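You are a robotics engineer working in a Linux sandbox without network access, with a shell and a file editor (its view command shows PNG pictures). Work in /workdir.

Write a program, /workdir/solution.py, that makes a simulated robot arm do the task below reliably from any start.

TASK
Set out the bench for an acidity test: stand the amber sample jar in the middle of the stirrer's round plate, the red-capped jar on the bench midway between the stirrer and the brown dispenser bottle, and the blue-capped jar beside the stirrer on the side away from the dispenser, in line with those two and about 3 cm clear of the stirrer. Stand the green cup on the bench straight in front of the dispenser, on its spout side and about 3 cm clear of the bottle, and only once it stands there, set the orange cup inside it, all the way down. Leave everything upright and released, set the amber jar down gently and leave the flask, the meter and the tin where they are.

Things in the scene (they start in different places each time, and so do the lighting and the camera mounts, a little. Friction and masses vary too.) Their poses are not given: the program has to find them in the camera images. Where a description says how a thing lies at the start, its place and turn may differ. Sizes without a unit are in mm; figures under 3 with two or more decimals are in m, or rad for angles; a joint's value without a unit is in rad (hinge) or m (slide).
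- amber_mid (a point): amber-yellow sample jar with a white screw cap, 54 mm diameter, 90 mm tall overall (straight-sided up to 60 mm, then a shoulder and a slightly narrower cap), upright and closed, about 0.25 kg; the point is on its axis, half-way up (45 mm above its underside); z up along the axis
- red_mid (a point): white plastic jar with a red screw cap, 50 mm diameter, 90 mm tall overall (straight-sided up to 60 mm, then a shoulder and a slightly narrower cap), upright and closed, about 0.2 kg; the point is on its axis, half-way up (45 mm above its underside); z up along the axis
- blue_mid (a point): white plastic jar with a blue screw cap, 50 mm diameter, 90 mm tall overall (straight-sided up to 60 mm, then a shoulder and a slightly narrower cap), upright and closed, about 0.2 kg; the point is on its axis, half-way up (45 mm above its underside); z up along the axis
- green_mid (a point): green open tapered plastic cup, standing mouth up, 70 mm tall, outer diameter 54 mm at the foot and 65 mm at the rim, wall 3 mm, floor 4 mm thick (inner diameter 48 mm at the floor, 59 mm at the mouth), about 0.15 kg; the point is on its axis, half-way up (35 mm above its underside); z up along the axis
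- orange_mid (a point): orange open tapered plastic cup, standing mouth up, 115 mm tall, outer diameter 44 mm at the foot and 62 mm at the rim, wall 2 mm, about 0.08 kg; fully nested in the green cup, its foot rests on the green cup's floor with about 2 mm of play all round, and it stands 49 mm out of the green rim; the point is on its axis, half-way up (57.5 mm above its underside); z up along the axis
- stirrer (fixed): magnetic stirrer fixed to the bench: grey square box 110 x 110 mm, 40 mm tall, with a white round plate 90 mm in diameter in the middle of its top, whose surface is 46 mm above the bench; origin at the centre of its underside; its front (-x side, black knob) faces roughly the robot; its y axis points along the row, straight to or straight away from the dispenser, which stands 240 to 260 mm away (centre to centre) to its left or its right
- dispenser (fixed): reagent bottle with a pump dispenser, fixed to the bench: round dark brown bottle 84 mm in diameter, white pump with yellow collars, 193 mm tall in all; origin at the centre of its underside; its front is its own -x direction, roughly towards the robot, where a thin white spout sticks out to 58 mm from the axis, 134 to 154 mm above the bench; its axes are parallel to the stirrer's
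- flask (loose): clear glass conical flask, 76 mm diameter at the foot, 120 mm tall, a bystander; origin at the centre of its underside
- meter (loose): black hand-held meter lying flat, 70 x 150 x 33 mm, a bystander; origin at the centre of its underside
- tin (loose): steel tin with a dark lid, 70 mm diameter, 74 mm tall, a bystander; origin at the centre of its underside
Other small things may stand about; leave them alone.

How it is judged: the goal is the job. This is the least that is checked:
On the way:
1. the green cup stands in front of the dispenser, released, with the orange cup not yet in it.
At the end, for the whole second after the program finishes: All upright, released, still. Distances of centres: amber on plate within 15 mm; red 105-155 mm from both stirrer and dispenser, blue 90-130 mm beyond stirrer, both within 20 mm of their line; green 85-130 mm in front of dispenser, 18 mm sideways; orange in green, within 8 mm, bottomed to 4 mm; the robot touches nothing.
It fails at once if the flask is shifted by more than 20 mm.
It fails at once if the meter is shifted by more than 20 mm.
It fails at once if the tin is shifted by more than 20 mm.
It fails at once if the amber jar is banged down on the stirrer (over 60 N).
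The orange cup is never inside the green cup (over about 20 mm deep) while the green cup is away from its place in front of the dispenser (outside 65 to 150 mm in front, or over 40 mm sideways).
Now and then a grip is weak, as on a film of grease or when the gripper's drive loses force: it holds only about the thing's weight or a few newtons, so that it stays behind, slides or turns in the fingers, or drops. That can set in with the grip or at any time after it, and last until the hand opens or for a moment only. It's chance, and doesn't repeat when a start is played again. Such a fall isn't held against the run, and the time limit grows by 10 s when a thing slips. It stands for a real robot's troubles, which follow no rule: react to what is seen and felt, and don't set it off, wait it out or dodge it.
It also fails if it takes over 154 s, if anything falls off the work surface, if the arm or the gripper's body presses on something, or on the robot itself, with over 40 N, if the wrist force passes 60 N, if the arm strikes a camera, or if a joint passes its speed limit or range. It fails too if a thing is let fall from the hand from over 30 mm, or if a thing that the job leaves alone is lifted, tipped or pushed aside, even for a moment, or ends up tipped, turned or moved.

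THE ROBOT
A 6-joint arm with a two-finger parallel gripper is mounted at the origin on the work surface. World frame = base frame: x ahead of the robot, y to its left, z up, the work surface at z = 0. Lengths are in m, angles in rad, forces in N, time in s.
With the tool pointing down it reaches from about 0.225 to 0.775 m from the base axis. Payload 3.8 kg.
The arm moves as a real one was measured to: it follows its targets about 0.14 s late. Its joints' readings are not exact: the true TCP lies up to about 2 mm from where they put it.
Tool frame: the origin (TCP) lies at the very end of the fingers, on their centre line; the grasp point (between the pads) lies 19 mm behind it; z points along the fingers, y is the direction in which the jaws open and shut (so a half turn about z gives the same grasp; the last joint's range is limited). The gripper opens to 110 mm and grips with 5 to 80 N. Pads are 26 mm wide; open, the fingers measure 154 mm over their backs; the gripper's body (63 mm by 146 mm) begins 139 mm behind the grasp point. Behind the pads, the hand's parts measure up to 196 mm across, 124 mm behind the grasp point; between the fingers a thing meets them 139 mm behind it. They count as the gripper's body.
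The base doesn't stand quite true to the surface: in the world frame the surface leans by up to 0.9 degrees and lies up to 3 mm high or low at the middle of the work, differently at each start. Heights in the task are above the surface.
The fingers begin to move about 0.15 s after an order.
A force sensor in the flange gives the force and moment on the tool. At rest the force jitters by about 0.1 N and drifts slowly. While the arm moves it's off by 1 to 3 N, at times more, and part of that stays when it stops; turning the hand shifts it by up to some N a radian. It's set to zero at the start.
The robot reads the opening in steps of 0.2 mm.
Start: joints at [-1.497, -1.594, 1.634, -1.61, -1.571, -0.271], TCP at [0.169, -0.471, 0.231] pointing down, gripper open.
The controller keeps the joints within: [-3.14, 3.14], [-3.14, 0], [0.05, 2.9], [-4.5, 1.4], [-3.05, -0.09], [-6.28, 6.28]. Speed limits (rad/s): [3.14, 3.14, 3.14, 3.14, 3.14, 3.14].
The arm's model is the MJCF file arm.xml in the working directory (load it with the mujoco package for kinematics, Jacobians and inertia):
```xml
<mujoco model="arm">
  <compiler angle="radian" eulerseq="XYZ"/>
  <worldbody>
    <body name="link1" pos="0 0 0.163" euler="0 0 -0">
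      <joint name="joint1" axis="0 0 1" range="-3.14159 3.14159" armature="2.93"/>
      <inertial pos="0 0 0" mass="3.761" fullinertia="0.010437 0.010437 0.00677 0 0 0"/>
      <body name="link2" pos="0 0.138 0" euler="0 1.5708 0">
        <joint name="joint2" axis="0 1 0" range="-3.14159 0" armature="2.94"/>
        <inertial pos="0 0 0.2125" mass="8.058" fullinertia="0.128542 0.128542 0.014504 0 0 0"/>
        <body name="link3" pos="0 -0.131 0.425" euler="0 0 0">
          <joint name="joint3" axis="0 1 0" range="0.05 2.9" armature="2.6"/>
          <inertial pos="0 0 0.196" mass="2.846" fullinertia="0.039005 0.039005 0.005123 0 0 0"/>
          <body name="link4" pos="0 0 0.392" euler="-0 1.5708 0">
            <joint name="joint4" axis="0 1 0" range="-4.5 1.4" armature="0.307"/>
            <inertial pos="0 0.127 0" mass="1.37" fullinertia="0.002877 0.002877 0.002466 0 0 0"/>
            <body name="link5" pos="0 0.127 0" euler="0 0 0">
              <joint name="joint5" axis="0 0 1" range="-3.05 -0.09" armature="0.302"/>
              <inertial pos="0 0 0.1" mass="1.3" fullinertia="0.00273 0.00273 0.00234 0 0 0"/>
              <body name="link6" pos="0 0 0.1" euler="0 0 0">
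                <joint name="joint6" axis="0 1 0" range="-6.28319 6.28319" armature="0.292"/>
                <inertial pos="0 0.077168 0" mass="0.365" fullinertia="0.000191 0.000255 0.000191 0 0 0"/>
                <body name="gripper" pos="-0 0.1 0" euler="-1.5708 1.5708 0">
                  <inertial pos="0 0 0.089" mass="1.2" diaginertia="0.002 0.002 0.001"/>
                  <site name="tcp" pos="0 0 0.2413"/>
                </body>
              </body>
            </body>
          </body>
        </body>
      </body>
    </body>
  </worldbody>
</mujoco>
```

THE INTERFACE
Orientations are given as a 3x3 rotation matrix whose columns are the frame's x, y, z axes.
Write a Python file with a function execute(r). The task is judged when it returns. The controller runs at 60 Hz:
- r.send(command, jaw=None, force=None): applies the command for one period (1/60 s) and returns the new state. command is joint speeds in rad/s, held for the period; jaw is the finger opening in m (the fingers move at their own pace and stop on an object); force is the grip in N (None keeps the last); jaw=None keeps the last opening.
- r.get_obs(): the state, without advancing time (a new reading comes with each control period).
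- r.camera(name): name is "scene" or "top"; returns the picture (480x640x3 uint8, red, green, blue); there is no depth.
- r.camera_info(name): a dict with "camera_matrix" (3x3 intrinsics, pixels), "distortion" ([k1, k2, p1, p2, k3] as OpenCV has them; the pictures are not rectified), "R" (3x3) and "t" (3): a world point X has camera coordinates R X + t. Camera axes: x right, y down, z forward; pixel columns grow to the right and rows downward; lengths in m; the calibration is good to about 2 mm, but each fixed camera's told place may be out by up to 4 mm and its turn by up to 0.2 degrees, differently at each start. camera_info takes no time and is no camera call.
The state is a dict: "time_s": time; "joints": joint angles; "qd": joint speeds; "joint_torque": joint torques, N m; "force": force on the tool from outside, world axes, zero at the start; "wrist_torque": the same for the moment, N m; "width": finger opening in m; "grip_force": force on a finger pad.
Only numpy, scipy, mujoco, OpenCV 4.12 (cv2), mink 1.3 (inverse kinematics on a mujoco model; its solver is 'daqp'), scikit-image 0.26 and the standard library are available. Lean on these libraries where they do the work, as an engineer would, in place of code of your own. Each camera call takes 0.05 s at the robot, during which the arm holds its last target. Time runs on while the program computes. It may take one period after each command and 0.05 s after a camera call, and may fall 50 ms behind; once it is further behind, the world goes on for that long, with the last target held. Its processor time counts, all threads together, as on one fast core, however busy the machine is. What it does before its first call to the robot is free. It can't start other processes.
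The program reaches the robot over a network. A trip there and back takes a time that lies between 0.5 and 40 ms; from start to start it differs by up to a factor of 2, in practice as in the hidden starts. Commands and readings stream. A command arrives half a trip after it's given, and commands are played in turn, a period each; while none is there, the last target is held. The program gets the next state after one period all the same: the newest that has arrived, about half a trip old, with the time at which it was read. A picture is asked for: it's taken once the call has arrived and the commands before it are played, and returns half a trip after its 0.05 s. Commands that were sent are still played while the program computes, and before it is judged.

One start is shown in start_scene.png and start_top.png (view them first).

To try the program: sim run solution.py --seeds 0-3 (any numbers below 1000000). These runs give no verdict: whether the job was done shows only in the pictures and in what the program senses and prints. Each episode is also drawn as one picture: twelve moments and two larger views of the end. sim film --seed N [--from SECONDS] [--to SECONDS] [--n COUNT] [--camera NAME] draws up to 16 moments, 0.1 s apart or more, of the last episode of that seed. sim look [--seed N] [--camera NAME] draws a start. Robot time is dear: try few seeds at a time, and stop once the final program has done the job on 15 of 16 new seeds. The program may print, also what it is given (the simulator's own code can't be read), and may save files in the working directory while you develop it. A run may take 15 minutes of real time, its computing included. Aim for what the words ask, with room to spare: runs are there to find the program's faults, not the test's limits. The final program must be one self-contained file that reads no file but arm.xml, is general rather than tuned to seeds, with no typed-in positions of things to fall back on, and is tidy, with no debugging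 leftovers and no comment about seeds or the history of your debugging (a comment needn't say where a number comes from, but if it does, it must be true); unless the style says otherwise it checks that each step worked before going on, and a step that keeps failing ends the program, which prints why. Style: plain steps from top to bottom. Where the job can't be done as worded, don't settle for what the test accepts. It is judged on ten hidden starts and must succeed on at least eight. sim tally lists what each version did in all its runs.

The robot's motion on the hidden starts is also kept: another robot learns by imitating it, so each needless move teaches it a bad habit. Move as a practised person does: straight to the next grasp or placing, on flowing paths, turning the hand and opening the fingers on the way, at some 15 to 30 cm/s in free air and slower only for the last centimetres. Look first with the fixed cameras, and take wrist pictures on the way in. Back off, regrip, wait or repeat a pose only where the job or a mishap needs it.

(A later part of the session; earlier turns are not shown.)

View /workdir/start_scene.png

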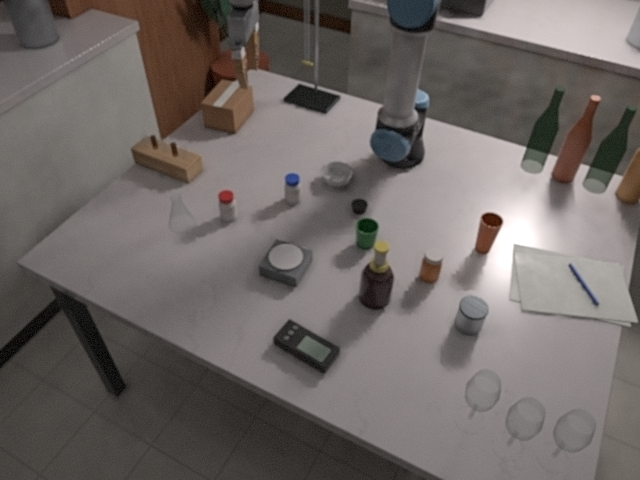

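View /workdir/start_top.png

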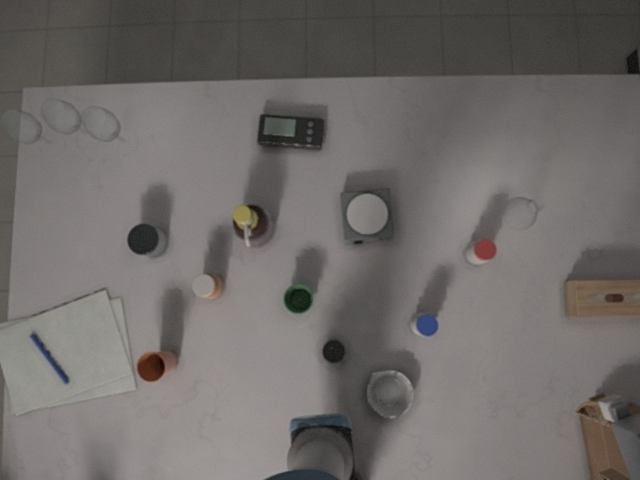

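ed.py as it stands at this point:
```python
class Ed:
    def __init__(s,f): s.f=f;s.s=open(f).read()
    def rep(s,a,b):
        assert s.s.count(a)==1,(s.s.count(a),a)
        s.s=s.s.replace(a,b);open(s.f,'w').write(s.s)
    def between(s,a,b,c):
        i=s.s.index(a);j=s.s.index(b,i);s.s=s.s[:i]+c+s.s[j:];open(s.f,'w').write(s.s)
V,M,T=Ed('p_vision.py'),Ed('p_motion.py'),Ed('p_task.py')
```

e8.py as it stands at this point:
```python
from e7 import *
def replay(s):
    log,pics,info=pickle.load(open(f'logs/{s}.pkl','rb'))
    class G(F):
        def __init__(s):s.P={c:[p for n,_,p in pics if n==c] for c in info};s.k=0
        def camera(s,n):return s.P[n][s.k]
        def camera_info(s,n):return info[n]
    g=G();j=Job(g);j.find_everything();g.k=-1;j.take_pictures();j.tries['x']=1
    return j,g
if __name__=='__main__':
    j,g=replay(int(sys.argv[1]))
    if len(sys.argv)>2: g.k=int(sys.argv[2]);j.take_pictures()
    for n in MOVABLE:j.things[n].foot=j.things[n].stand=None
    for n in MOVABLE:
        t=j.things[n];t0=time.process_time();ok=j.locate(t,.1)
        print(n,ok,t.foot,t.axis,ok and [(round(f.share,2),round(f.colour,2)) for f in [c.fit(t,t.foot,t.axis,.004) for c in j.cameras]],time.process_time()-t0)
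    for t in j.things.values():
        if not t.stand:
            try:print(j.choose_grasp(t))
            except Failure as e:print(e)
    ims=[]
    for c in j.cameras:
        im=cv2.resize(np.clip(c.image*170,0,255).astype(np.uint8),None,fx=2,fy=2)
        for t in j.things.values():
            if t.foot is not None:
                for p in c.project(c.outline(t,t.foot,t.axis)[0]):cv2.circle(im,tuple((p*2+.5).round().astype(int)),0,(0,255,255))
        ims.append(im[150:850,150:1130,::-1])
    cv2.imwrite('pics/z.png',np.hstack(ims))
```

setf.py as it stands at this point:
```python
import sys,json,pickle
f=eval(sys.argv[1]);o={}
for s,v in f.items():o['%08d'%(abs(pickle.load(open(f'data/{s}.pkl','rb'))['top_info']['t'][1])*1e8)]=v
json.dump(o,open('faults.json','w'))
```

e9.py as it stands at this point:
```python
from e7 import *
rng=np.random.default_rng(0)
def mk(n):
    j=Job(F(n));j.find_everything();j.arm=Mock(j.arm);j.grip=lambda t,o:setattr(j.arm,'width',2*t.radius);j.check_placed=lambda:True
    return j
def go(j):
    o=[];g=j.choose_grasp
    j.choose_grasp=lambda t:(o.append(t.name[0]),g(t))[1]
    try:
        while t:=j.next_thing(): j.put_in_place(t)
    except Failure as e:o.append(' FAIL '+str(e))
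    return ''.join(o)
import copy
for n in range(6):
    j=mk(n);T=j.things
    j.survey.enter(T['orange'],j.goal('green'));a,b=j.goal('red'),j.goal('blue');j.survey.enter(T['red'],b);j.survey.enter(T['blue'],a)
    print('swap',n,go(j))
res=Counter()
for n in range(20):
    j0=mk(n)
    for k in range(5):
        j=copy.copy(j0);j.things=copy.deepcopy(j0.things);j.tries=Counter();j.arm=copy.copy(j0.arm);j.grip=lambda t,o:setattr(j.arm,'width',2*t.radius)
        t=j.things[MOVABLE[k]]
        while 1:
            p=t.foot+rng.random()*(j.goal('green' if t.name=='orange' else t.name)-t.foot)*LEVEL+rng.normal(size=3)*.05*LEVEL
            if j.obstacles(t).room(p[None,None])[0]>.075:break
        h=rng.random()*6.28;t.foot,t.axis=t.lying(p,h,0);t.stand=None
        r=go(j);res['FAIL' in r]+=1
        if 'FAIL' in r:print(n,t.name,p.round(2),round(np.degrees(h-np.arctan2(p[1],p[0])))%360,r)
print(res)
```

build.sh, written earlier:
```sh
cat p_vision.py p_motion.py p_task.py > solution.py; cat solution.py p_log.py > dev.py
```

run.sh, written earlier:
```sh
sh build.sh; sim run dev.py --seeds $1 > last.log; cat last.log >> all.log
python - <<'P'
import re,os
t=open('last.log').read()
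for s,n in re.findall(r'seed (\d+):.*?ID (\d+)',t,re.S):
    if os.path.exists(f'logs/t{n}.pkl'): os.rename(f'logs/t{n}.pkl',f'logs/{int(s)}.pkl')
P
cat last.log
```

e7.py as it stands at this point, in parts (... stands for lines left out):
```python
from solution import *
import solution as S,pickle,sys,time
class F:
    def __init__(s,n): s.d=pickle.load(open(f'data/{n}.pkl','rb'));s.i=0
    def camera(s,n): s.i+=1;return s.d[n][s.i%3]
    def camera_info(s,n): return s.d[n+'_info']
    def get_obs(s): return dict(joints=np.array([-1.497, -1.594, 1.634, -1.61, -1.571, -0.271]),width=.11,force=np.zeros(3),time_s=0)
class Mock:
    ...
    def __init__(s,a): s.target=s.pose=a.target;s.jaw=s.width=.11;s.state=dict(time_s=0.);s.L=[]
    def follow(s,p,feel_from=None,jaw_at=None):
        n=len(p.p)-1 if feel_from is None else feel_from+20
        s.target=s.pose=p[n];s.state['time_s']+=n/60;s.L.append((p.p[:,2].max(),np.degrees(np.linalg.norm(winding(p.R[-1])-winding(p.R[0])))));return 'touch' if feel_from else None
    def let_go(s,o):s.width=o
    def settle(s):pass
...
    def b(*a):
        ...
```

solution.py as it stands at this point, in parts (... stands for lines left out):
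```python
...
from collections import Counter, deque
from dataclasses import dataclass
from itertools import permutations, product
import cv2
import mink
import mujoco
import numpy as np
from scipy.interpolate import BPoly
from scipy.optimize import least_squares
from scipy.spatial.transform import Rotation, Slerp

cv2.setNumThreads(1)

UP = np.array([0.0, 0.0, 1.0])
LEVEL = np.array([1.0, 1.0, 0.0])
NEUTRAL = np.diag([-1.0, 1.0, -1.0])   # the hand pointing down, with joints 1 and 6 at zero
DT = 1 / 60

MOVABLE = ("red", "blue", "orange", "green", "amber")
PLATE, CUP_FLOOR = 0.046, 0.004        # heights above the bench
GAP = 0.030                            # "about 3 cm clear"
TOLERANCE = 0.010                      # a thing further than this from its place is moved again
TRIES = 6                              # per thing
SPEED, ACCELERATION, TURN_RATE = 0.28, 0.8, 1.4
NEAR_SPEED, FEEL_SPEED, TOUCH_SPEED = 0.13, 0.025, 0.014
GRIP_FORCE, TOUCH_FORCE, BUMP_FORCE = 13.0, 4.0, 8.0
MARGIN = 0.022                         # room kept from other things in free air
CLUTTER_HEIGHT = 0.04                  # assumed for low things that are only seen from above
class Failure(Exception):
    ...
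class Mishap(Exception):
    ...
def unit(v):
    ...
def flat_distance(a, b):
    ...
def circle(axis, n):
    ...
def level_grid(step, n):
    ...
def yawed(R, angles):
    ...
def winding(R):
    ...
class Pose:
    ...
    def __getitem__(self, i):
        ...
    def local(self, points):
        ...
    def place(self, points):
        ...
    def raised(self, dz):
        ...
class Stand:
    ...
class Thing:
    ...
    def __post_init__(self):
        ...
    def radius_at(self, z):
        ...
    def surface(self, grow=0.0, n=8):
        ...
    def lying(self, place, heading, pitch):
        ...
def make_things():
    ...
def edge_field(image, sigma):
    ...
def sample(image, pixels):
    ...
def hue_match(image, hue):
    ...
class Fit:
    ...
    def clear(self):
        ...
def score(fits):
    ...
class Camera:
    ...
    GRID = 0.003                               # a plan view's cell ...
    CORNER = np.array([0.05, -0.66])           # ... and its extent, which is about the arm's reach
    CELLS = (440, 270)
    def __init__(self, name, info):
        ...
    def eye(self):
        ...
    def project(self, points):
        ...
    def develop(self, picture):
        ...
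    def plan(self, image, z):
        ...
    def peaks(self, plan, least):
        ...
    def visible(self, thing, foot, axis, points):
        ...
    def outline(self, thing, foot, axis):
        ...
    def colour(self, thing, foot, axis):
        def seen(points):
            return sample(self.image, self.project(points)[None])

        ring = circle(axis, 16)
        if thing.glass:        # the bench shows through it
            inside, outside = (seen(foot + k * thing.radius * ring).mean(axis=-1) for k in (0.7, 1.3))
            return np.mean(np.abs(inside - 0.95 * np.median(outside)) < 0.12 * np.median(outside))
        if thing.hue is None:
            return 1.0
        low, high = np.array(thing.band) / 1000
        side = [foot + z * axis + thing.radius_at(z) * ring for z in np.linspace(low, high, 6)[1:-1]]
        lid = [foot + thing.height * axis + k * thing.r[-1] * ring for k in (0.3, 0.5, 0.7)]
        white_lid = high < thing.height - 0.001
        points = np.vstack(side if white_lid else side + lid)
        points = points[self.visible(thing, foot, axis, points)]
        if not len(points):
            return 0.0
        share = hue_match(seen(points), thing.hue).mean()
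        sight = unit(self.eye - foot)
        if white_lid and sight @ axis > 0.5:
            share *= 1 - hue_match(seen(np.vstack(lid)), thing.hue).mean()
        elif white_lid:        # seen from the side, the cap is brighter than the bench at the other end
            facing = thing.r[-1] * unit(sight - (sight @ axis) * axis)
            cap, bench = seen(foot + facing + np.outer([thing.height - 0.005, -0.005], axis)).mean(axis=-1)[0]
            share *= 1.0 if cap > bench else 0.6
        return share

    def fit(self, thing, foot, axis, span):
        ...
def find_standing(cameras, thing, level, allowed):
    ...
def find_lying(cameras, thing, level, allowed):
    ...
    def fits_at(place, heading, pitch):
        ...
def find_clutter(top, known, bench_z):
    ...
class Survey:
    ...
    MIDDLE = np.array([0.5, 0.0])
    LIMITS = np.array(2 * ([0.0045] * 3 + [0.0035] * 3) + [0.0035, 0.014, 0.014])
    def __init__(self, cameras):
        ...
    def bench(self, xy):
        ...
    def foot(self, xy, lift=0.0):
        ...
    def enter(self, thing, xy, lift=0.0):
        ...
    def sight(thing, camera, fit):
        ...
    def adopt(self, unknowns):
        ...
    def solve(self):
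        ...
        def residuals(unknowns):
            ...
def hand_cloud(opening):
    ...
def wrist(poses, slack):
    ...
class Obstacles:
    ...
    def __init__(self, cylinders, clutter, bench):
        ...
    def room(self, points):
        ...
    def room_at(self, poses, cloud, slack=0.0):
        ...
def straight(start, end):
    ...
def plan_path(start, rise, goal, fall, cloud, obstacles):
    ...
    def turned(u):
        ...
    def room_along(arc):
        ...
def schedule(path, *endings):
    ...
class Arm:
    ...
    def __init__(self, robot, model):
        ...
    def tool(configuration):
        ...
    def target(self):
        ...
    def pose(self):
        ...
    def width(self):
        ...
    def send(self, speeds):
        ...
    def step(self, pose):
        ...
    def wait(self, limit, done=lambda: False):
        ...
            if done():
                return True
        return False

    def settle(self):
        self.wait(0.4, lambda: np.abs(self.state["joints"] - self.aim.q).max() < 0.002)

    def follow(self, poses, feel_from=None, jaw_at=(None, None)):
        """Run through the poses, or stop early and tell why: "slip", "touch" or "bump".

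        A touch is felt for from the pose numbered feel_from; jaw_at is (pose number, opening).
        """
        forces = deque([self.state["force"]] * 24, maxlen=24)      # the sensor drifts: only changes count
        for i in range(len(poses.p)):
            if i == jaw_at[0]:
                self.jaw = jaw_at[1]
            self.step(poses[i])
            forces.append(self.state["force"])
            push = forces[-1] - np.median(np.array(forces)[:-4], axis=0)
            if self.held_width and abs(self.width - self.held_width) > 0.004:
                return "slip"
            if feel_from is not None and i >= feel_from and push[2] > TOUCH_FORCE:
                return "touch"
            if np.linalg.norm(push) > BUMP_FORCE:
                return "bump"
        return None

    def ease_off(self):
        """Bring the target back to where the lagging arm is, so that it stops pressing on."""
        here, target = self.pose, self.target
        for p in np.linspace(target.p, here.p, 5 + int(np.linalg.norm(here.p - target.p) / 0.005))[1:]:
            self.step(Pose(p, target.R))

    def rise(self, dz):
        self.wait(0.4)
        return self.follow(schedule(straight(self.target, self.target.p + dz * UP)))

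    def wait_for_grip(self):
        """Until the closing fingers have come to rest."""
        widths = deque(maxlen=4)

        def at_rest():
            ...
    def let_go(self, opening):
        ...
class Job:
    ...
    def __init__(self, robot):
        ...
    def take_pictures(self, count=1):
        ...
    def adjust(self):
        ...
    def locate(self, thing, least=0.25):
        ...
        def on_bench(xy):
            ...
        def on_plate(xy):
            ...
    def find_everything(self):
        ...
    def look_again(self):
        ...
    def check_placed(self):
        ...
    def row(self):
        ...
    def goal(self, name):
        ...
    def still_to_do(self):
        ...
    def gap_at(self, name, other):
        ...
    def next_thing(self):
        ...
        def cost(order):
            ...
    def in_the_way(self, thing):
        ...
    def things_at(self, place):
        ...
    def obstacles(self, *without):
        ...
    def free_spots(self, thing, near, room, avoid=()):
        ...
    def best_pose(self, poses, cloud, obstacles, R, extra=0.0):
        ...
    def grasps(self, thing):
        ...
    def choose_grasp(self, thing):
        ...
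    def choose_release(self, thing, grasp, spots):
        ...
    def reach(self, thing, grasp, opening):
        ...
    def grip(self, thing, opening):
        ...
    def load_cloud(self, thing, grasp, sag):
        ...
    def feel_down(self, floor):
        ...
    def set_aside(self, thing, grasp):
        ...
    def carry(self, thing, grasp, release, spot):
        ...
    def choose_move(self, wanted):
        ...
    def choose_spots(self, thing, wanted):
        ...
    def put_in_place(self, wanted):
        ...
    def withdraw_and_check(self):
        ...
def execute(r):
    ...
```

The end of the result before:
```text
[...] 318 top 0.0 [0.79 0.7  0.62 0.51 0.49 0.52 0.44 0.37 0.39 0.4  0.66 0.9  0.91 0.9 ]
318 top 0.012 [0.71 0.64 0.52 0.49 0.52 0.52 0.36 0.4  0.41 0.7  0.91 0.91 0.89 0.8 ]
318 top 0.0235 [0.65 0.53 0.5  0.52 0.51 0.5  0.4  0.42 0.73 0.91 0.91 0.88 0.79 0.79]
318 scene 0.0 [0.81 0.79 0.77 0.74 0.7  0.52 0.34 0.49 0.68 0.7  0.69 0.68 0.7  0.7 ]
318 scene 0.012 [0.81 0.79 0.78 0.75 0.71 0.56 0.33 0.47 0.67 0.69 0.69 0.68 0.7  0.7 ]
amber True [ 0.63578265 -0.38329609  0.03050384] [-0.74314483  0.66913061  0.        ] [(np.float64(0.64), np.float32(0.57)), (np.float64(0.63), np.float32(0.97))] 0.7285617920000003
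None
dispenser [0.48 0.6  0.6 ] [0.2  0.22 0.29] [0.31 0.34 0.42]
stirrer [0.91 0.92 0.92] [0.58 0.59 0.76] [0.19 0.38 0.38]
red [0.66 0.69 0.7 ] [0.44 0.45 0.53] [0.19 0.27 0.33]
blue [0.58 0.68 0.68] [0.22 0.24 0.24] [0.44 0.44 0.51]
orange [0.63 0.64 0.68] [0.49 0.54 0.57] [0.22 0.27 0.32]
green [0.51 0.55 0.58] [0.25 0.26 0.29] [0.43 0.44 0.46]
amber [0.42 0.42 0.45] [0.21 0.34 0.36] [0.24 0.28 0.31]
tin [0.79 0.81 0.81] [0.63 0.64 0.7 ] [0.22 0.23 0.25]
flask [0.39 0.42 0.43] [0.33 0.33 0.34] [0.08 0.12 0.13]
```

```bash
cd /workdir; python - <<'E'
from ed import *
V.rep("elif white_lid:        # seen from the side, the cap is brighter than the bench at the other end","elif white_lid and sight[2] > 0.85:\n            # Lying and seen from above, its cap is brighter than the shaded bench at its other end.")
V.rep("else 0.6\n","else 0.25\n")
E
sh build.sh; python e8.py 23 | tail -2|cut -c1-150; python setf.py "{26:['drop',4,70,20],28:['drop',1,75,20]}"; sh run.sh 26; sh run.sh 28; cat p_task.py
```

```text
       [ 0.69465837,  0.7193398 ,  0.        ],
       [ 0.        , -0.        , -1.        ]])), np.float64(0.08399999999999999))
seed 26: ran (31.76 s, 0.38 s of it while the program computed)
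  peaks (forces smoothed over 0.04 s; joint_speed as a share of its limit): {'wrist_N': 22.72, 'joint_speed': 0.34}
  printed:
      5.6 s: set green down, +0 mm from the expected height.
     12.4 s: set blue down, +4 mm from the expected height.
     17.0 s: set amber down, +1 mm from the expected height.
    Early touch with orange just above its place; lowering it by feel.
     24.5 s: set orange down, +10 mm from the expected height.
     29.3 s: set red down, +1 mm from the expected height.
    Done: everything stands in its place.
    ID 57297873
seed 26 drawn, picture: /workdir/pics/film_74_26.png
1 run
seed 28: ran (50.98 s, 1.84 s of it while the program computed)
  peaks (forces smoothed over 0.04 s; joint_speed as a share of its limit): {'wrist_N': 12.09, 'joint_speed': 0.43}
  printed:
    INJECT 4.2667
    Looking again: amber slipped out of the fingers.
     15.6 s: set amber down, +8 mm from the expected height.
     22.8 s: set blue down, +2 mm from the expected height.
     29.7 s: set red down, +0 mm from the expected height.
    Looking again: green slipped out of the fingers.
     43.4 s: set green down, -0 mm from the expected height.
     48.5 s: set orange down, +0 mm from the expected height.
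    Done: everything stands in its place.
    ID 59495475
seed 28 drawn, picture: /workdir/pics/film_75_28.png
1 run


# --------------------------------------------------------------------- the job

class Job:
    """What is known of the bench, and the steps of setting it out."""

    def __init__(self, robot):
        self.things = make_things()
        self.robot, self.arm = robot, Arm(robot, mujoco.MjModel.from_xml_path("arm.xml"))
        self.cameras = [Camera(name, robot.camera_info(name)) for name in ("top", "scene")]
        self.survey = Survey(self.cameras)
        self.lookout = self.arm.target     # from here the arm hides nothing from the cameras
        self.clutter = None
        self.rise = 0.0                    # how far the empty hand must rise before it may go sideways
        self.unchecked = []                # set down, but not seen there yet
        self.tries = Counter()

    # Looking

    def take_pictures(self, count=1):
        for camera in self.cameras:
            camera.develop(np.mean([self.robot.camera(camera.name) for _ in range(count)], axis=0))

    def adjust(self):
        self.survey.solve()
        for thing in self.things.values():
            if thing.stand:
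                thing.foot = self.survey.foot(thing.stand.xy, thing.stand.lift)

    def locate(self, thing, least=0.25):
        """Search the pictures for the thing: upright, or after a fall on the plate or on its side."""
        stirrer, dispenser, bench = self.things["stirrer"], self.things["dispenser"], self.survey.bench
        others = [t for t in self.things.values() if t is not thing and t.foot is not None]

        def on_bench(xy):
            if thing is stirrer:
                return abs(flat_distance(xy, dispenser.foot) - 0.25) < 0.025
            return 0.2 < np.hypot(*xy) < 0.85 and all(
                flat_distance(xy, t.foot + t.height / 2 * t.axis) > t.radius + 0.01 for t in others)

        def on_plate(xy):
            return flat_distance(xy, stirrer.foot) < 0.055

        searches = [(find_standing, 0.0, on_bench)]
        if thing.name in MOVABLE and self.tries:
            searches += [(find_standing, PLATE, on_plate), (find_lying, 0.0, on_bench),
                         (find_lying, PLATE, on_plate)]
        fits, lift = (), 0.0
        for find, height, allowed in searches:
            found = find(self.cameras, thing, lambda xy: bench(xy) + height, allowed)
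            if score(found) > score(fits):
                fits, lift = found, height
            if score(fits) > 0.5:
                break
        if score(fits) < least:
            return False
        if fits[0].axis[2] < 0.9:
            thing.foot, thing.axis, thing.stand = fits[0].foot, fits[0].axis, None
            return True
        self.survey.enter(thing, fits[0].foot, lift)
        for camera, fit in zip(self.cameras, fits):
            if fit.share > 0.45 or fit is fits[0]:
                self.survey.sight(thing, camera, fit)
        return True

    def find_everything(self):
        for count in (2, 4, 8):
            self.take_pictures(count)
            for thing in self.things.values():
                if thing.foot is None and not self.locate(thing) and not thing.glass:
                    break
            missing = [t.name for t in self.things.values() if t.foot is None]
            if not missing:
                break
        if missing == ["flask"]:
            print("The flask is too faint to be seen; going on without knowing its place.")
            del self.things["flask"]
        elif missing:
            raise Failure(f"cannot find {missing[0]} in the pictures")
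        self.adjust()
        grow = {"stirrer": 0.040, "dispenser": 0.024}      # to take in the box and the spout
        self.clutter = find_clutter(self.cameras[0], [t.surface(grow.get(t.name, 0.006), 16)
                                                      for t in self.things.values()], self.survey.errors[12])

    def look_again(self):
        """Take the arm out of the view and find the loose things anew, once they are at rest."""
        arm, green, orange = self.arm, self.things["green"], self.things["orange"]
        rise = max(self.rise, 0.16 - arm.target.p[2])
        if np.linalg.norm(arm.target.p - self.lookout.p) > 0.01:
            path = plan_path(arm.target, rise, self.lookout, 0.0, hand_cloud(arm.jaw), self.obstacles())
            if arm.follow(schedule(path)):
                raise Failure("the hand met something while backing away")
        arm.settle()
        self.rise, self.unchecked = 0.0, []
        green_was, before = green.foot, None
        for _ in range(8):
            self.take_pictures(2)
            for name in MOVABLE:
                self.things[name].foot = self.things[name].stand = None
            missing = []
            for thing in (self.things[name] for name in MOVABLE):
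                if thing is green and orange.stand and flat_distance(orange.foot, green_was) < 0.025:
                    # The orange cup stands in it and hides it. Up to 9 mm may be the orange one leaning.
                    place = green_was if flat_distance(orange.foot, green_was) < 0.009 else orange.foot
                    self.survey.enter(green, place)
                    self.survey.enter(orange, place, CUP_FLOOR)
                elif not self.locate(thing, least=0.3):
                    missing.append(thing.name)
            if not missing:
                now = np.array([self.things[name].foot for name in MOVABLE])
                if (all(self.things[name].stand for name in MOVABLE)
                        or before is not None and np.abs(now - before).max() < 0.002):
                    self.adjust()
                    return
                before = now
            arm.wait(0.4)
        raise Failure(f"cannot find {missing[0]} any more" if missing else "a fallen thing keeps rolling")

    def check_placed(self):
        """From where the arm is: whether what was set down is seen standing there."""
        if not self.unchecked:
            return True
        self.take_pictures()
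        for thing in self.unchecked:
            nested = thing.stand.lift == CUP_FLOOR         # it may lean within its play
            fits = {c: c.fit(thing, thing.foot, UP, 0.010 if nested else 0.008) for c in self.cameras}
            if not any(fit.clear for fit in fits.values()):
                return False
            for camera, fit in fits.items():
                if fit.clear and not nested:
                    self.survey.sight(thing, camera, fit)
        self.unchecked = []
        self.adjust()
        return True

    # Deciding

    def row(self):
        """Unit vectors from the stirrer to the dispenser, and out of their fronts."""
        along = unit((self.things["dispenser"].foot - self.things["stirrer"].foot) * LEVEL)
        front = np.cross(UP, along)
        return along, -np.sign(front[0]) * front

    def goal(self, name):
        """Where the thing's foot belongs."""
        stirrer, dispenser, green, blue = (self.things[n] for n in ("stirrer", "dispenser", "green", "blue"))
        along, front = self.row()
        return self.survey.foot(*{
            "amber": (stirrer.foot, PLATE),
            "red": ((stirrer.foot + dispenser.foot) / 2, 0.0),
            "blue": (stirrer.foot - (0.055 + GAP + blue.radius) * along, 0.0),
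            "green": (dispenser.foot + (dispenser.radius + GAP + green.radius) * front, 0.0),
            "orange": (green.foot, CUP_FLOOR),
        }[name])

    def still_to_do(self):
        todo = [n for n in MOVABLE if not self.things[n].stand
                or np.linalg.norm(self.things[n].foot - self.goal(n)) > TOLERANCE]
        return todo + ["orange"] * ("green" in todo and "orange" not in todo)

    def gap_at(self, name, other):
        """The room that the other thing leaves round the place of the named one."""
        place = self.goal("green" if name == "orange" else name)
        return flat_distance(place, other.foot) - self.things[name].radius - other.radius

    def next_thing(self):
        """Fallen things first; then the first of the order with least travel and nothing in the way."""
        todo = [self.things[n] for n in self.still_to_do()]
        if not todo:
            return None
        if fallen := [t for t in todo if not t.stand]:
            return fallen[0]
        goals = {t: self.goal("green" if t.name == "orange" else t.name) for t in todo}
        gaps = {(t, other): self.gap_at(t.name, other) for t, other in permutations(todo, 2)}
        start = self.arm.target.p

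        def cost(order):
            names = [t.name for t in order]
            if "green" in names and names.index("orange") < names.index("green"):
                return np.inf
            ends = [start] + [goals[t] for t in order]
            tight = [gaps[t, other] for i, t in enumerate(order) for other in order[i + 1:]]
            return (sum(flat_distance(end, t.foot) for end, t in zip(ends, order))
                    + sum(100 * (gap < 0.012) + 10 * max(0.05 - gap, 0) for gap in tight))
        return min(permutations(todo), key=cost)[0]

    def in_the_way(self, thing):
        """Another of the job's things that must be moved aside before this one can go to its place."""
        for other in (self.things[n] for n in self.still_to_do() if n != thing.name):
            if self.gap_at(thing.name, other) < 0.012 or other in self.things_at(thing.foot):
                return other
        return None

    def things_at(self, place):
        return [self.things[n] for n in MOVABLE if flat_distance(self.things[n].foot, place) < 0.015]

    def obstacles(self, *without):
        along, front = self.row()
        cylinders = []
        for t in self.things.values():
            if t in without:
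                continue
            if t.name == "stirrer":
                parts = [(0, 0.058, PLATE)]
                parts += [(0.037 * (i * along + j * front), 0.024, 0.04) for i, j in product((-1, 1), repeat=2)]
            elif t.name == "dispenser":
                parts = [(0, t.radius, 0.12), (0, 0.024, t.height),
                         (0.025 * front, 0.015, 0.156), (0.047 * front, 0.013, 0.156)]
            elif t.stand:
                parts = [(0, t.radius, t.height)]
            else:
                parts = [(z * t.axis, t.radius, t.radius + z * t.axis[2])
                         for z in np.linspace(0.015, t.height - 0.015, 4)]
            cylinders += [(*(t.foot + shift)[:2], radius, t.foot[2] + top) for shift, radius, top in parts]
        return Obstacles(cylinders, self.clutter, self.survey.bench)

    def free_spots(self, thing, near, room, avoid=()):
        """Places on the bench with room round the thing, nearest first, away from the given points."""
        spots = np.array([self.survey.foot(p) for p in near + level_grid(0.025, 9)])
        keep = self.obstacles(thing).room(spots[:, None]) > thing.radius + room
        keep &= (spots[:, 0] > 0.27) & (np.linalg.norm(spots[:, :2], axis=1) < 0.70)
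        for point in avoid:
            keep &= flat_distance(spots, point) > 0.11
        return sorted(spots[keep], key=lambda spot: flat_distance(spot, near))

    def best_pose(self, poses, cloud, obstacles, R, extra=0.0):
        """Of a stack of poses, the roomy one that turns the hand least from R; and its room."""
        room = np.minimum(*(obstacles.room_at(poses.raised(dz), cloud, slack=0.05) for dz in (0.0, 0.13)))
        turns = winding(poses.R)
        wound = np.linalg.norm(turns, axis=1)
        cost = (0.2 * np.linalg.norm(turns - winding(R), axis=1) + 0.03 * wound ** 2 + 100 * (wound > 2.9)
                + 100 * np.maximum(0.028 - room, 0) + extra)
        return poses[np.argmin(cost)], room[np.argmin(cost)]

    def grasps(self, thing):
        """Stacks of grasp poses with a cost for each, the better kind first.

        A fallen thing is taken at a slant from its top end, so that it can be stood up at the other slant.
        Failing that, it is taken in any way that lets it be laid down in the open.
        """
        if thing.stand:
            Rs = yawed(NEUTRAL, winding(self.arm.target.R)[2] + np.radians(np.arange(-100, 101, 10)))
            yield Pose(np.tile(thing.foot + thing.tips * UP, (len(Rs), 1)), Rs), 0.0
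            return
        middle = thing.height * np.array([0.45, 0.6] if thing.wall else [0.45])
        for slants, heights in ((np.arange(15, 66, 5), middle), (np.arange(-40, 1, 10), (0.015, 0.03, 0.05))):
            slant, sign, height = np.array(list(product(np.radians(slants), (-1, 1), heights))).T
            z = -np.outer(np.cos(slant), UP) - np.outer(np.sin(slant), unit(thing.axis * LEVEL))
            y = np.outer(sign, unit(np.cross(UP, thing.axis)))
            points = thing.foot + np.outer(height, thing.axis) + 0.013 * z
            yield Pose(points, np.stack([np.cross(y, z), y, z], axis=2)), np.abs(slant - np.pi / 4) - 10 * height

    def choose_grasp(self, thing):
        """The grasp pose and the opening to come in with; None if the fingers have no room."""
        obstacles = self.obstacles(*self.things_at(thing.foot))
        for (poses, extra), spare in product(self.grasps(thing), (0.030, 0.016, 0.008)):
            opening = 2 * thing.radius + spare
            grasp, room = self.best_pose(poses, hand_cloud(opening), obstacles, self.arm.target.R, extra)
            if room > 0.005:
                return grasp, opening
        return None

    def choose_release(self, thing, grasp, spots):
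        """The pose that puts the gripped thing on the first of the spots where the hand has room."""
        turns, hand = np.radians(np.arange(-120, 121, 10)), hand_cloud(thing.let_go_width)
        if grasp.R[:, 2] @ thing.axis < -0.2:
            Rs = yawed(Rotation.align_vectors([UP], [thing.axis])[0].as_matrix() @ grasp.R, turns)
            for spot in spots:
                poses = Pose(spot - Rs @ grasp.local(thing.foot), Rs)
                release, room = self.best_pose(poses, hand, self.obstacles(thing, *self.things_at(spot)), grasp.R)
                if room > (0.0 if thing.stand else 0.012):
                    return release, spot
        if not thing.stand:
            # It stays on its side, in the open and crosswise to the arm, to be stood up from there.
            Rs, height = yawed(grasp.R, turns), grasp.p[2] - self.survey.bench(grasp.p)
            for spot in self.free_spots(thing, thing.foot, 0.07):
                poses = Pose(np.tile(spot + height * UP, (len(Rs), 1)), Rs)
                lengthwise = np.abs(Rs @ (thing.axis @ grasp.R) @ unit(spot))
                release, room = self.best_pose(poses, hand, self.obstacles(thing), grasp.R, lengthwise)
                if room > 0.012:
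                    return release, spot
        raise Failure(f"no room to set {thing.name} down")

    # Acting

    def reach(self, thing, grasp, opening):
        """Go to the grasp pose, setting the fingers on the way."""
        arm = self.arm
        fall = thing.surface()[:, 2].max() - grasp.p[2] - (0.01 if thing.stand else -0.01)
        path = plan_path(arm.target, self.rise, grasp, fall, hand_cloud(opening), self.obstacles())
        poses = schedule(path, (0.03, NEAR_SPEED))
        clear = np.argmax(np.linalg.norm(poses.p - poses.p[0], axis=1) > self.rise + 0.01)
        event = arm.follow(poses, jaw_at=(clear, opening))
        self.rise = max(fall, 0.03)
        if event:
            arm.ease_off()
            arm.rise(0.02)
            raise Mishap(f"the hand met something on its way to {thing.name}")

    def grip(self, thing, opening):
        """Close the fingers, and meanwhile look whether the last thing stands where it was put."""
        arm = self.arm
        arm.jaw = 0.0
        arm.settle()
        if not self.check_placed():
            arm.let_go(opening)
            raise Mishap(f"{self.unchecked[0].name} is not seen where it was put")
        arm.wait_for_grip()
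        if not 2 * thing.r[0] - 0.006 < arm.width < 2 * thing.radius + 0.003:
            width = arm.width
            arm.let_go(opening)
            raise Mishap(f"the fingers closed to {1000 * width:.0f} mm on {thing.name}")
        arm.held_width = arm.width

    def load_cloud(self, thing, grasp, sag):
        """Hand and gripped thing in the tool frame, allowing for the thing to slide down by sag."""
        body = np.vstack([thing.surface(), thing.foot - sag * thing.axis + thing.r[0] * circle(thing.axis, 8)])
        return np.vstack([hand_cloud(self.arm.width), grasp.local(body)])

    def feel_down(self, floor):
        """Lower the hand slowly until the thing stands, or the finger tips reach the floor's height."""
        arm = self.arm
        arm.wait(0.4)
        drop = max(arm.target.p[2] - floor - 0.003, 0.0)
        arm.held_width = None
        arm.follow(schedule(straight(arm.target, arm.target.p - drop * UP), (np.inf, FEEL_SPEED)), feel_from=0)

    def set_aside(self, thing, grasp):
        """Stand a badly held thing on the nearest free piece of bench."""
        arm = self.arm
        here = arm.target
        foot = here.place(grasp.local(thing.foot)[None])[0]
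        for spot in self.free_spots(thing, foot, 0.008):
            above = Pose(here.p + (spot - foot) * LEVEL, here.R)
            above.p[2] = spot[2] + thing.height + 0.01
            low = Pose(np.array([above.p - (thing.height - 0.02) * UP]), above.R[None])
            if self.obstacles(thing).room_at(low, hand_cloud(thing.let_go_width))[0] > 0.003:
                break
        else:
            raise Failure(f"no free place for {thing.name}")
        arm.held_width = arm.width
        if flat_distance(spot, foot) > 0.001:
            cloud = self.load_cloud(thing, grasp, 0.05)
            arm.follow(schedule(plan_path(here, 0.03, above, 0.01, cloud, self.obstacles(thing))))
        elif here.p[2] > above.p[2] + 0.01:
            arm.follow(schedule(straight(here, above.p)))
        arm.wait(0.1)
        if arm.width > 0.02:
            self.feel_down(spot[2] + 0.015)
        arm.let_go(thing.let_go_width)
        self.survey.enter(thing, spot)
        self.unchecked.append(thing)

    def carry(self, thing, grasp, release, spot):
        """Take the gripped thing to the release pose, set it down by feel and let go."""
        arm, green = self.arm, self.things["green"]
        lift = spot[2] - self.survey.bench(spot)
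        nesting = thing is not green and green in self.things_at(spot)
        nested = thing.stand and thing.stand.lift == CUP_FLOOR
        rise, fall = green.height + 0.015 if nested else 0.035, green.height + 0.02 if nesting else 0.03
        floor = green.foot[2] + green.height - 0.008 if nesting else spot[2]
        beyond = release.p[2] - floor - 0.003 if thing.stand else 0.012
        path = plan_path(arm.target, rise, release.raised(-beyond), fall + beyond,
                         self.load_cloud(thing, grasp, 0.010), self.obstacles(thing))
        poses = schedule(path, (beyond + fall + 0.01, NEAR_SPEED), (beyond + 0.006, TOUCH_SPEED))
        slow = np.flatnonzero(np.linalg.norm(poses.p - release.p, axis=1) < 0.006)[0]
        gripped = arm.pose
        event = arm.follow(poses, feel_from=slow)
        self.rise = thing.height

        if event in ("slip", "bump") or event == "touch" and arm.pose.p[2] > release.p[2] + 0.008:
            here = arm.pose
            arm.ease_off()
            arm.wait(0.25)
            if arm.width < 0.02:
                arm.held_width, self.rise = None, 0.03
                raise Mishap(f"{thing.name} slipped out of the fingers")
            if flat_distance(here.p, release.p) > 0.004 or here.p[2] - release.p[2] > 0.048:
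                self.set_aside(thing, grasp)
                if event == "bump":
                    raise Mishap(f"{thing.name} met something on its way and was set aside")
                print(f"Slip: {thing.name} slid in the fingers and was set down for a fresh grip.")
                self.rise = thing.height - 0.02
                self.withdraw_and_check()
                return
            print(f"Early {event} with {thing.name} just above its place; lowering it by feel.")
            self.feel_down(floor)

        landed = arm.pose
        arm.let_go(thing.let_go_width)
        start, early = thing.stand, landed.p[2] - release.p[2]
        self.survey.enter(thing, landed.place(grasp.local(thing.foot)[None])[0],
                          CUP_FLOOR if nesting else PLATE * (lift > PLATE / 2))
        if start and event == "touch" and abs(early) < 0.008 and not nested:
            self.survey.carries.append((start, gripped, thing.stand, landed))
        self.unchecked.append(thing)
        self.rise = max(thing.foot[2] + thing.height - landed.p[2] - 0.005, 0.02)
        print(f"{arm.state['time_s']:5.1f} s: set {thing.name} down, {1000 * early:+.0f} mm from the expected height.")

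    def choose_move(self, wanted):
        """What to pick up for the wanted thing's sake, and how: itself, or whatever hinders it."""
        green, orange = self.things["green"], self.things["orange"]
        first = wanted.stand and self.in_the_way(wanted) or wanted
        for thing in sorted((self.things[n] for n in MOVABLE), key=lambda t: flat_distance(t.foot, first.foot)):
            if flat_distance(thing.foot, first.foot) > 0.16 or thing is green and orange in self.things_at(green.foot):
                continue
            if choice := self.choose_grasp(thing):
                return thing, *choice
        raise Failure(f"no room to grip {first.name}")

    def choose_spots(self, thing, wanted):
        """Where the gripped thing may go: its own place if that is ready, or else free bench nearby."""
        todo = self.still_to_do()
        ready = thing.name in todo and not self.in_the_way(thing)
        if thing.name == "orange":
            ready = ready and thing.stand and "green" not in todo
        if ready and thing.stand:
            return [self.goal(thing.name)]
        avoid = [self.goal(n) for n in MOVABLE if n != "orange"] + [wanted.foot] * (thing is not wanted)
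        return [self.goal(thing.name)] * bool(ready) + self.free_spots(thing, thing.foot, 0.04, avoid)

    def put_in_place(self, wanted):
        """One pick and place towards getting the wanted thing to its place."""
        self.tries[wanted.name] += 1
        if self.tries[wanted.name] > TRIES:
            raise Failure(f"{wanted.name} is still not in its place after {TRIES} tries")
        thing, grasp, opening = self.choose_move(wanted)
        fallen = not thing.stand
        self.reach(thing, grasp, opening)
        self.grip(thing, opening)
        release, spot = self.choose_release(thing, grasp, self.choose_spots(thing, wanted))
        self.carry(thing, grasp, release, spot)
        if fallen:
            self.withdraw_and_check()

    def withdraw_and_check(self):
        """Lift the hand clear and look whether the last thing, too, stands in its place."""
        arm = self.arm
        if self.rise:
            arm.follow(schedule(straight(arm.target, arm.target.p + (self.rise + 0.06) * UP)))
            arm.settle()
            self.rise = 0.0
        if not self.check_placed():
            self.look_again()
        return not self.still_to_do()


def execute(r):
    job = Job(r)
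    try:
        # 1. Find everything with the two fixed cameras.
        job.find_everything()

        while True:
            # 2. Put the things in their places one by one, the green cup before the orange one.
            while thing := job.next_thing():
                try:
                    job.put_in_place(thing)
                except Mishap as what:
                    print(f"Looking again: {what}.")
                    job.look_again()

            # 3. Lift the hand clear and make sure that nothing is left to do.
            if job.withdraw_and_check():
                break
        print("Done: everything stands in its place.")
    except Failure as why:
        print(f"Stopped: {why}.")
```

```bash
cd /workdir; python plot.py 26 8 25; cp pics/z.png pics/z2.png;python plot.py 28 31 36; python -c "
import cv2,numpy as np
a,b=[cv2.resize(cv2.imread(f'pics/{n}.png'),(w,1300),interpolation=cv2.INTER_AREA) for n,w in (('z2',1200),('z',800))];cv2.imwrite('pics/z.png',np.hstack([a,b]))"
```

View /workdir/pics/z.png

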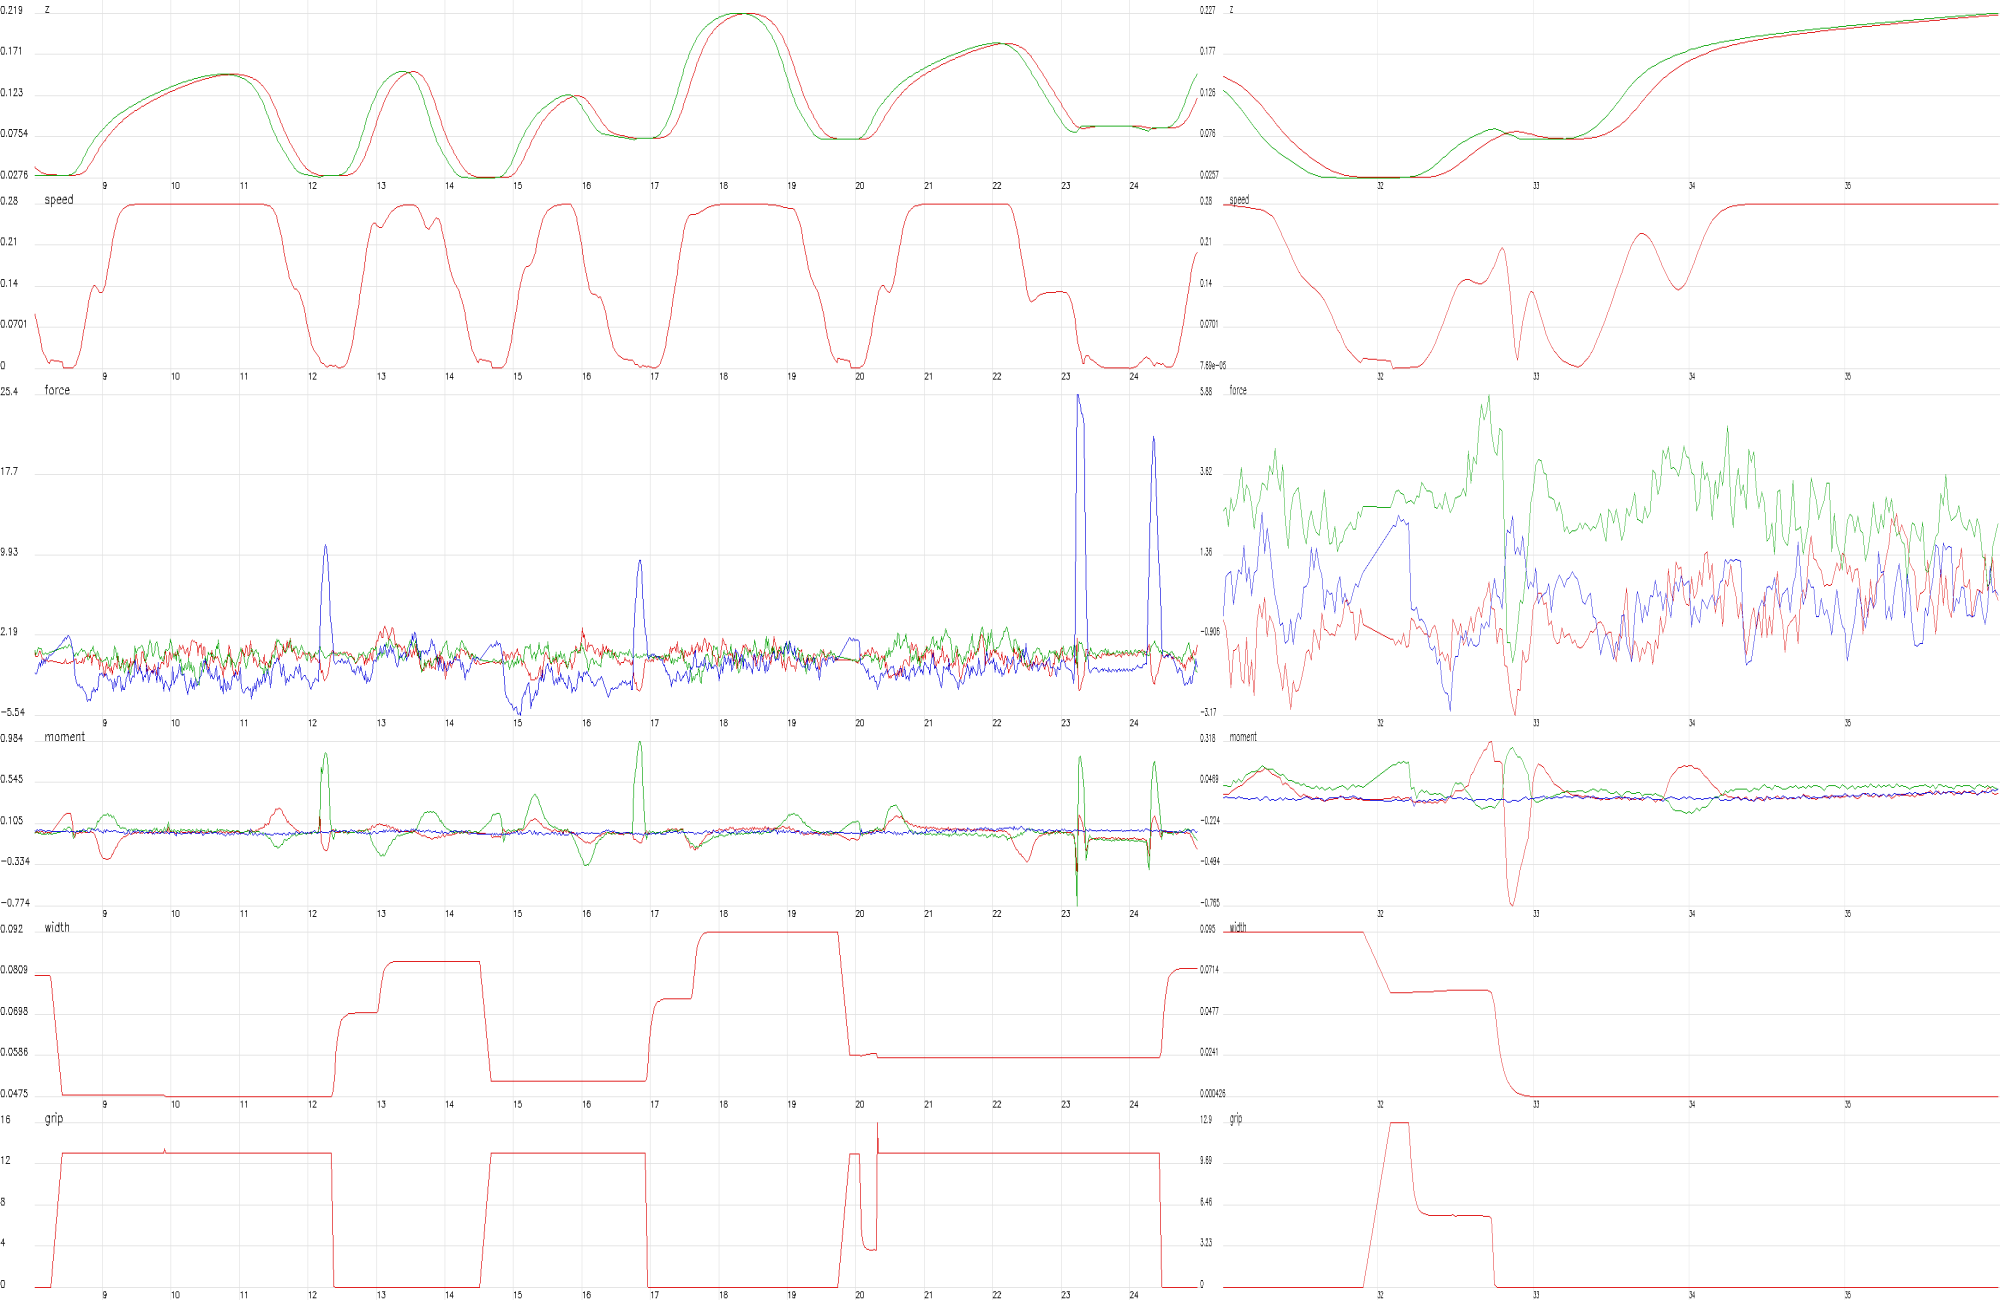

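```bash
cd /workdir; python - <<'E'
from ed import *
M.rep("def follow(self, poses, feel_from=None, jaw_at=(None, None)):","def follow(self, poses, feel_from=None, firm_until=0, jaw_at=(None, None)):")
M.rep('''        A touch is felt for from the pose numbered feel_from; jaw_at is (pose number, opening).
''','''        By pose number: a touch is felt for from feel_from on, a loss of grip force counts as a slip up to
        firm_until, and the fingers are set at jaw_at = (number, opening).
''')
M.rep('''            if feel_from is not None''','''            if i < firm_until and self.state["grip_force"] < 0.6 * GRIP_FORCE:
                return "slip"
            if feel_from is not None''')
M.rep('''    def rise(self, dz):
        self.wait(0.4)
        return self.follow(schedule(straight(self.target, self.target.p + dz * UP)))
''','''    def go_up(self, dz):
        self.follow(schedule(straight(self.target, self.target.p + dz * UP)))
''')
T.rep("            arm.rise(0.02)\n","            arm.wait(0.4)\n            arm.go_up(0.02)\n")
T.rep("arm.follow(schedule(straight(arm.target, arm.target.p + (self.rise + 0.06) * UP)))","arm.go_up(self.rise + 0.06)")
T.rep("arm.follow(schedule(straight(here, above.p)))","arm.go_up(above.p[2] - here.p[2])")
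T.s=T.s.replace("arm.go_up(above.p[2] - here.p[2])","arm.follow(schedule(straight(here, above.p)))")
T.rep("        arm.wait(0.4)\n        drop =","        arm.settle()\n        drop =")
T.between("    def carry(","    def choose_move",'''    def recover_grip(self, thing, grasp, release, floor, event):
        """React to a slip or an early contact while carrying. True if the thing got to its spot all the same."""
        arm = self.arm
        here = arm.pose
        arm.ease_off()
        arm.wait(0.25)
        if arm.width < 0.02:
            arm.held_width, self.rise = None, 0.03
            raise Mishap(f"{thing.name} slipped out of the fingers")
        if flat_distance(here.p, release.p) < 0.004 and here.p[2] - release.p[2] < 0.048:
            print(f"Early {event} with {thing.name} just above its spot; lowering it by feel.")
            self.feel_down(floor)
            return True
        self.set_aside(thing, grasp)
        if event != "slip":
            raise Mishap(f"a jolt was felt with {thing.name}, and it was set aside")
        print(f"The grip on {thing.name} gave way; it was set down for a fresh one.")
        self.withdraw_and_check()
        return False

    def carry(self, thing, grasp, release, spot):
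        """Take the gripped thing to the release pose, set it down by feel and let go."""
        arm, green, start, gripped = self.arm, self.things["green"], thing.stand, self.arm.pose
        into_cup = thing is not green and green in self.things_at(spot)
        out_of_cup = start and start.lift == CUP_FLOOR
        rise = green.height + 0.015 if out_of_cup else 0.035
        fall = green.height + 0.02 if into_cup else 0.03

        # The path goes on below the expected contact, to where the finger tips themselves would land.
        floor = green.foot[2] + green.height - 0.008 if into_cup else spot[2]
        beyond = release.p[2] - floor - 0.003 if start else 0.012
        path = plan_path(arm.target, rise, release.raised(-beyond), fall + beyond,
                         self.load_cloud(thing, grasp, 0.010), self.obstacles(thing))
        poses = schedule(path, (beyond + fall + 0.01, NEAR_SPEED), (beyond + 0.006, TOUCH_SPEED))
        heights = poses.p[:, 2]
        event = arm.follow(poses, feel_from=np.flatnonzero(heights > release.p[2] + 0.006)[-1],
                           firm_until=np.argmax(heights > heights[0] + rise))
        if event in ("slip", "bump") or event == "touch" and arm.pose.p[2] > release.p[2] + 0.008:
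            if not self.recover_grip(thing, grasp, release, floor, event):
                return

        landed = arm.pose
        arm.let_go(thing.let_go_width)
        early = landed.p[2] - release.p[2]
        lift = CUP_FLOOR if into_cup else PLATE if spot[2] - self.survey.bench(spot) > PLATE / 2 else 0.0
        self.survey.enter(thing, landed.p + landed.R @ grasp.local(thing.foot), lift)
        if start and not out_of_cup and event == "touch" and abs(early) < 0.004:
            self.survey.carries.append((start, gripped, thing.stand, landed))
        self.unchecked.append(thing)
        self.rise = max(thing.foot[2] + thing.height - landed.p[2] - 0.005, 0.02)
        print(f"{arm.state['time_s']:5.1f} s: {thing.name} set down, {1000 * early:+.0f} mm from the expected height.")

''')
T.rep("and abs(early) < 0.004","and abs(early) < 0.008")
T.rep('''        self.unchecked.append(thing)

    def recover''','''        self.unchecked.append(thing)
        self.rise = thing.height - 0.02

    def recover''')
T.rep("foot = here.place(grasp.local(thing.foot)[None])[0]","foot = here.p + here.R @ grasp.local(thing.foot)")
T.rep('''        print("Done: everything stands in its place.")
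''','''        errors = (f"{n} {1000 * flat_distance(job.things[n].foot, job.goal(n)):.0f}" for n in MOVABLE)
        print("Done. Distances from their places, in mm:", ", ".join(errors))
''')
T.rep('''        first = wanted.stand and self.in_the_way(wanted) or wanted
        for thing in sorted((self.things[n] for n in MOVABLE), key=lambda t: flat_distance(t.foot, first.foot)):
            if flat_distance(thing.foot, first.foot) > 0.16 or thing is green and orange in self.things_at(green.foot):
                continue
''','''        first = (self.in_the_way(wanted) if wanted.stand else None) or wanted
        distances = {self.things[n]: flat_distance(self.things[n].foot, first.foot) for n in MOVABLE}
        for thing in sorted(distances, key=distances.get):
            if distances[thing] > 0.16 or thing is green and orange in self.things_at(green.foot):
                continue
''')
T.rep('''    def find_everything(self):
''','''    def find_everything(self):
        """The first look: the known things, the cameras' errors and whatever else lies about."""
''')
T.rep("    def still_to_do(self):\n",'''    def still_to_do(self):
        """Names of the things not standing in their places; the orange cup's place needs the green one."""
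''')
T.rep("    def obstacles(self, *without):\n",'''    def obstacles(self, *without):
        """The things as upright cylinders, without the given ones."""
''')
V.rep("NEUTRAL = np.diag([-1.0, 1.0, -1.0])   #","NEUTRAL = np.diag([-1.0, 1.0, -1.0])   #")
E
sh build.sh; sed -i 's/feel_from=None,jaw_at=None/feel_from=None,jaw_at=None,firm_until=0/; s/    def settle(s):pass/    def settle(s):pass\n    def go_up(s,dz):s.target=s.pose=s.target.raised(dz)/' e7.py; OMP_NUM_THREADS=1 python e9.py | tail -3; awk 'length>120' solution.py; wc -l solution.py; sim run solution.py --seeds 100-105
```

```text
swap 4 ogoabrb
swap 5 oabrbgo
Counter({False: 100})
1150 solution.py
seed 100: ran (30.84 s, 0.39 s of it while the program computed)
  peaks (forces smoothed over 0.04 s; joint_speed as a share of its limit): {'wrist_N': 11.22, 'joint_speed': 0.44}
  printed:
      6.6 s: amber set down, +1 mm from the expected height.
     12.4 s: blue set down, -0 mm from the expected height.
     17.9 s: green set down, -0 mm from the expected height.
     23.8 s: orange set down, -0 mm from the expected height.
     28.3 s: red set down, +0 mm from the expected height.
    Done. Distances from their places, in mm: red 1, blue 0, orange 2, green 3, amber 3
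seed 101: ran (30.75 s, 0.45 s of it while the program computed)
  peaks (forces smoothed over 0.04 s; joint_speed as a share of its limit): {'wrist_N': 12.16, 'joint_speed': 0.25}
  printed:
      5.3 s: blue set down, +3 mm from the expected height.
     10.3 s: amber set down, +1 mm from the expected height.
     16.6 s: green set down, +0 mm from the expected height.
     22.1 s: orange set down, +1 mm from the expected height.
     28.2 s: red set down, +0 mm from the expected height.
    Done. Distances from their places, in mm: red 6, blue 2, orange 1, green 2, amber 2
seed 102: ran (29.88 s, 0.39 s of it while the program computed)
  peaks (forces smoothed over 0.04 s; joint_speed as a share of its limit): {'wrist_N': 11.31, 'joint_speed': 0.51}
  printed:
      5.7 s: red set down, -1 mm from the expected height.
     11.5 s: green set down, -0 mm from the expected height.
     16.3 s: amber set down, +0 mm from the expected height.
     21.4 s: blue set down, +0 mm from the expected height.
     27.4 s: orange set down, +0 mm from the expected height.
    Done. Distances from their places, in mm: red 2, blue 1, orange 0, green 4, amber 0
seed 103: ran (32.12 s, 0.39 s of it while the program computed)
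  peaks (forces smoothed over 0.04 s; joint_speed as a share of its limit): {'wrist_N': 14.38, 'joint_speed': 0.52}
  printed:
      5.7 s: blue set down, +2 mm from the expected height.
     12.5 s: green set down, -5 mm from the expected height.
     17.2 s: amber set down, +1 mm from the expected height.
     23.9 s: orange set down, -0 mm from the expected height.
     29.6 s: red set down, +1 mm from the expected height.
    Done. Distances from their places, in mm: red 4, blue 0, orange 1, green 1, amber 1
seed 104: ran (40.97 s, 0.38 s of it while the program computed)
  peaks (forces smoothed over 0.04 s; joint_speed as a share of its limit): {'wrist_N': 12.29, 'joint_speed': 0.51}
  printed:
      6.7 s: red set down, +1 mm from the expected height.
     11.2 s: green set down, -1 mm from the expected height.
     17.2 s: orange set down, -0 mm from the expected height.
    The grip on blue gave way; it was set down for a fresh one.
     27.4 s: blue set down, -1 mm from the expected height.
    The grip on amber gave way; it was set down for a fresh one.
     38.5 s: amber set down, -1 mm from the expected height.
    Done. Distances from their places, in mm: red 1, blue 0, orange 0, green 1, amber 0
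seed 105: ran (31.97 s, 0.42 s of it while the program computed)
  peaks (forces smoothed over 0.04 s; joint_speed as a share of its limit): {'wrist_N': 14.76, 'joint_speed': 0.45}
  printed:
      7.4 s: red set down, -3 mm from the expected height.
     13.1 s: blue set down, -1 mm from the expected height.
     17.0 s: amber set down, +3 mm from the expected height.
     23.2 s: green set down, -0 mm from the expected height.
     29.5 s: orange set down, -0 mm from the expected height.
    Done. Distances from their places, in mm: red 6, blue 5, orange 0, green 1, amber 0
seed 100 drawn, picture: /workdir/pics/film_81_100.png
seed 101 drawn, picture: /workdir/pics/film_81_101.png
seed 102 drawn, picture: /workdir/pics/film_81_102.png
seed 103 drawn, picture: /workdir/pics/film_81_103.png
seed 104 drawn, picture: /workdir/pics/film_81_104.png
seed 105 drawn, picture: /workdir/pics/film_81_105.png
6 run
```

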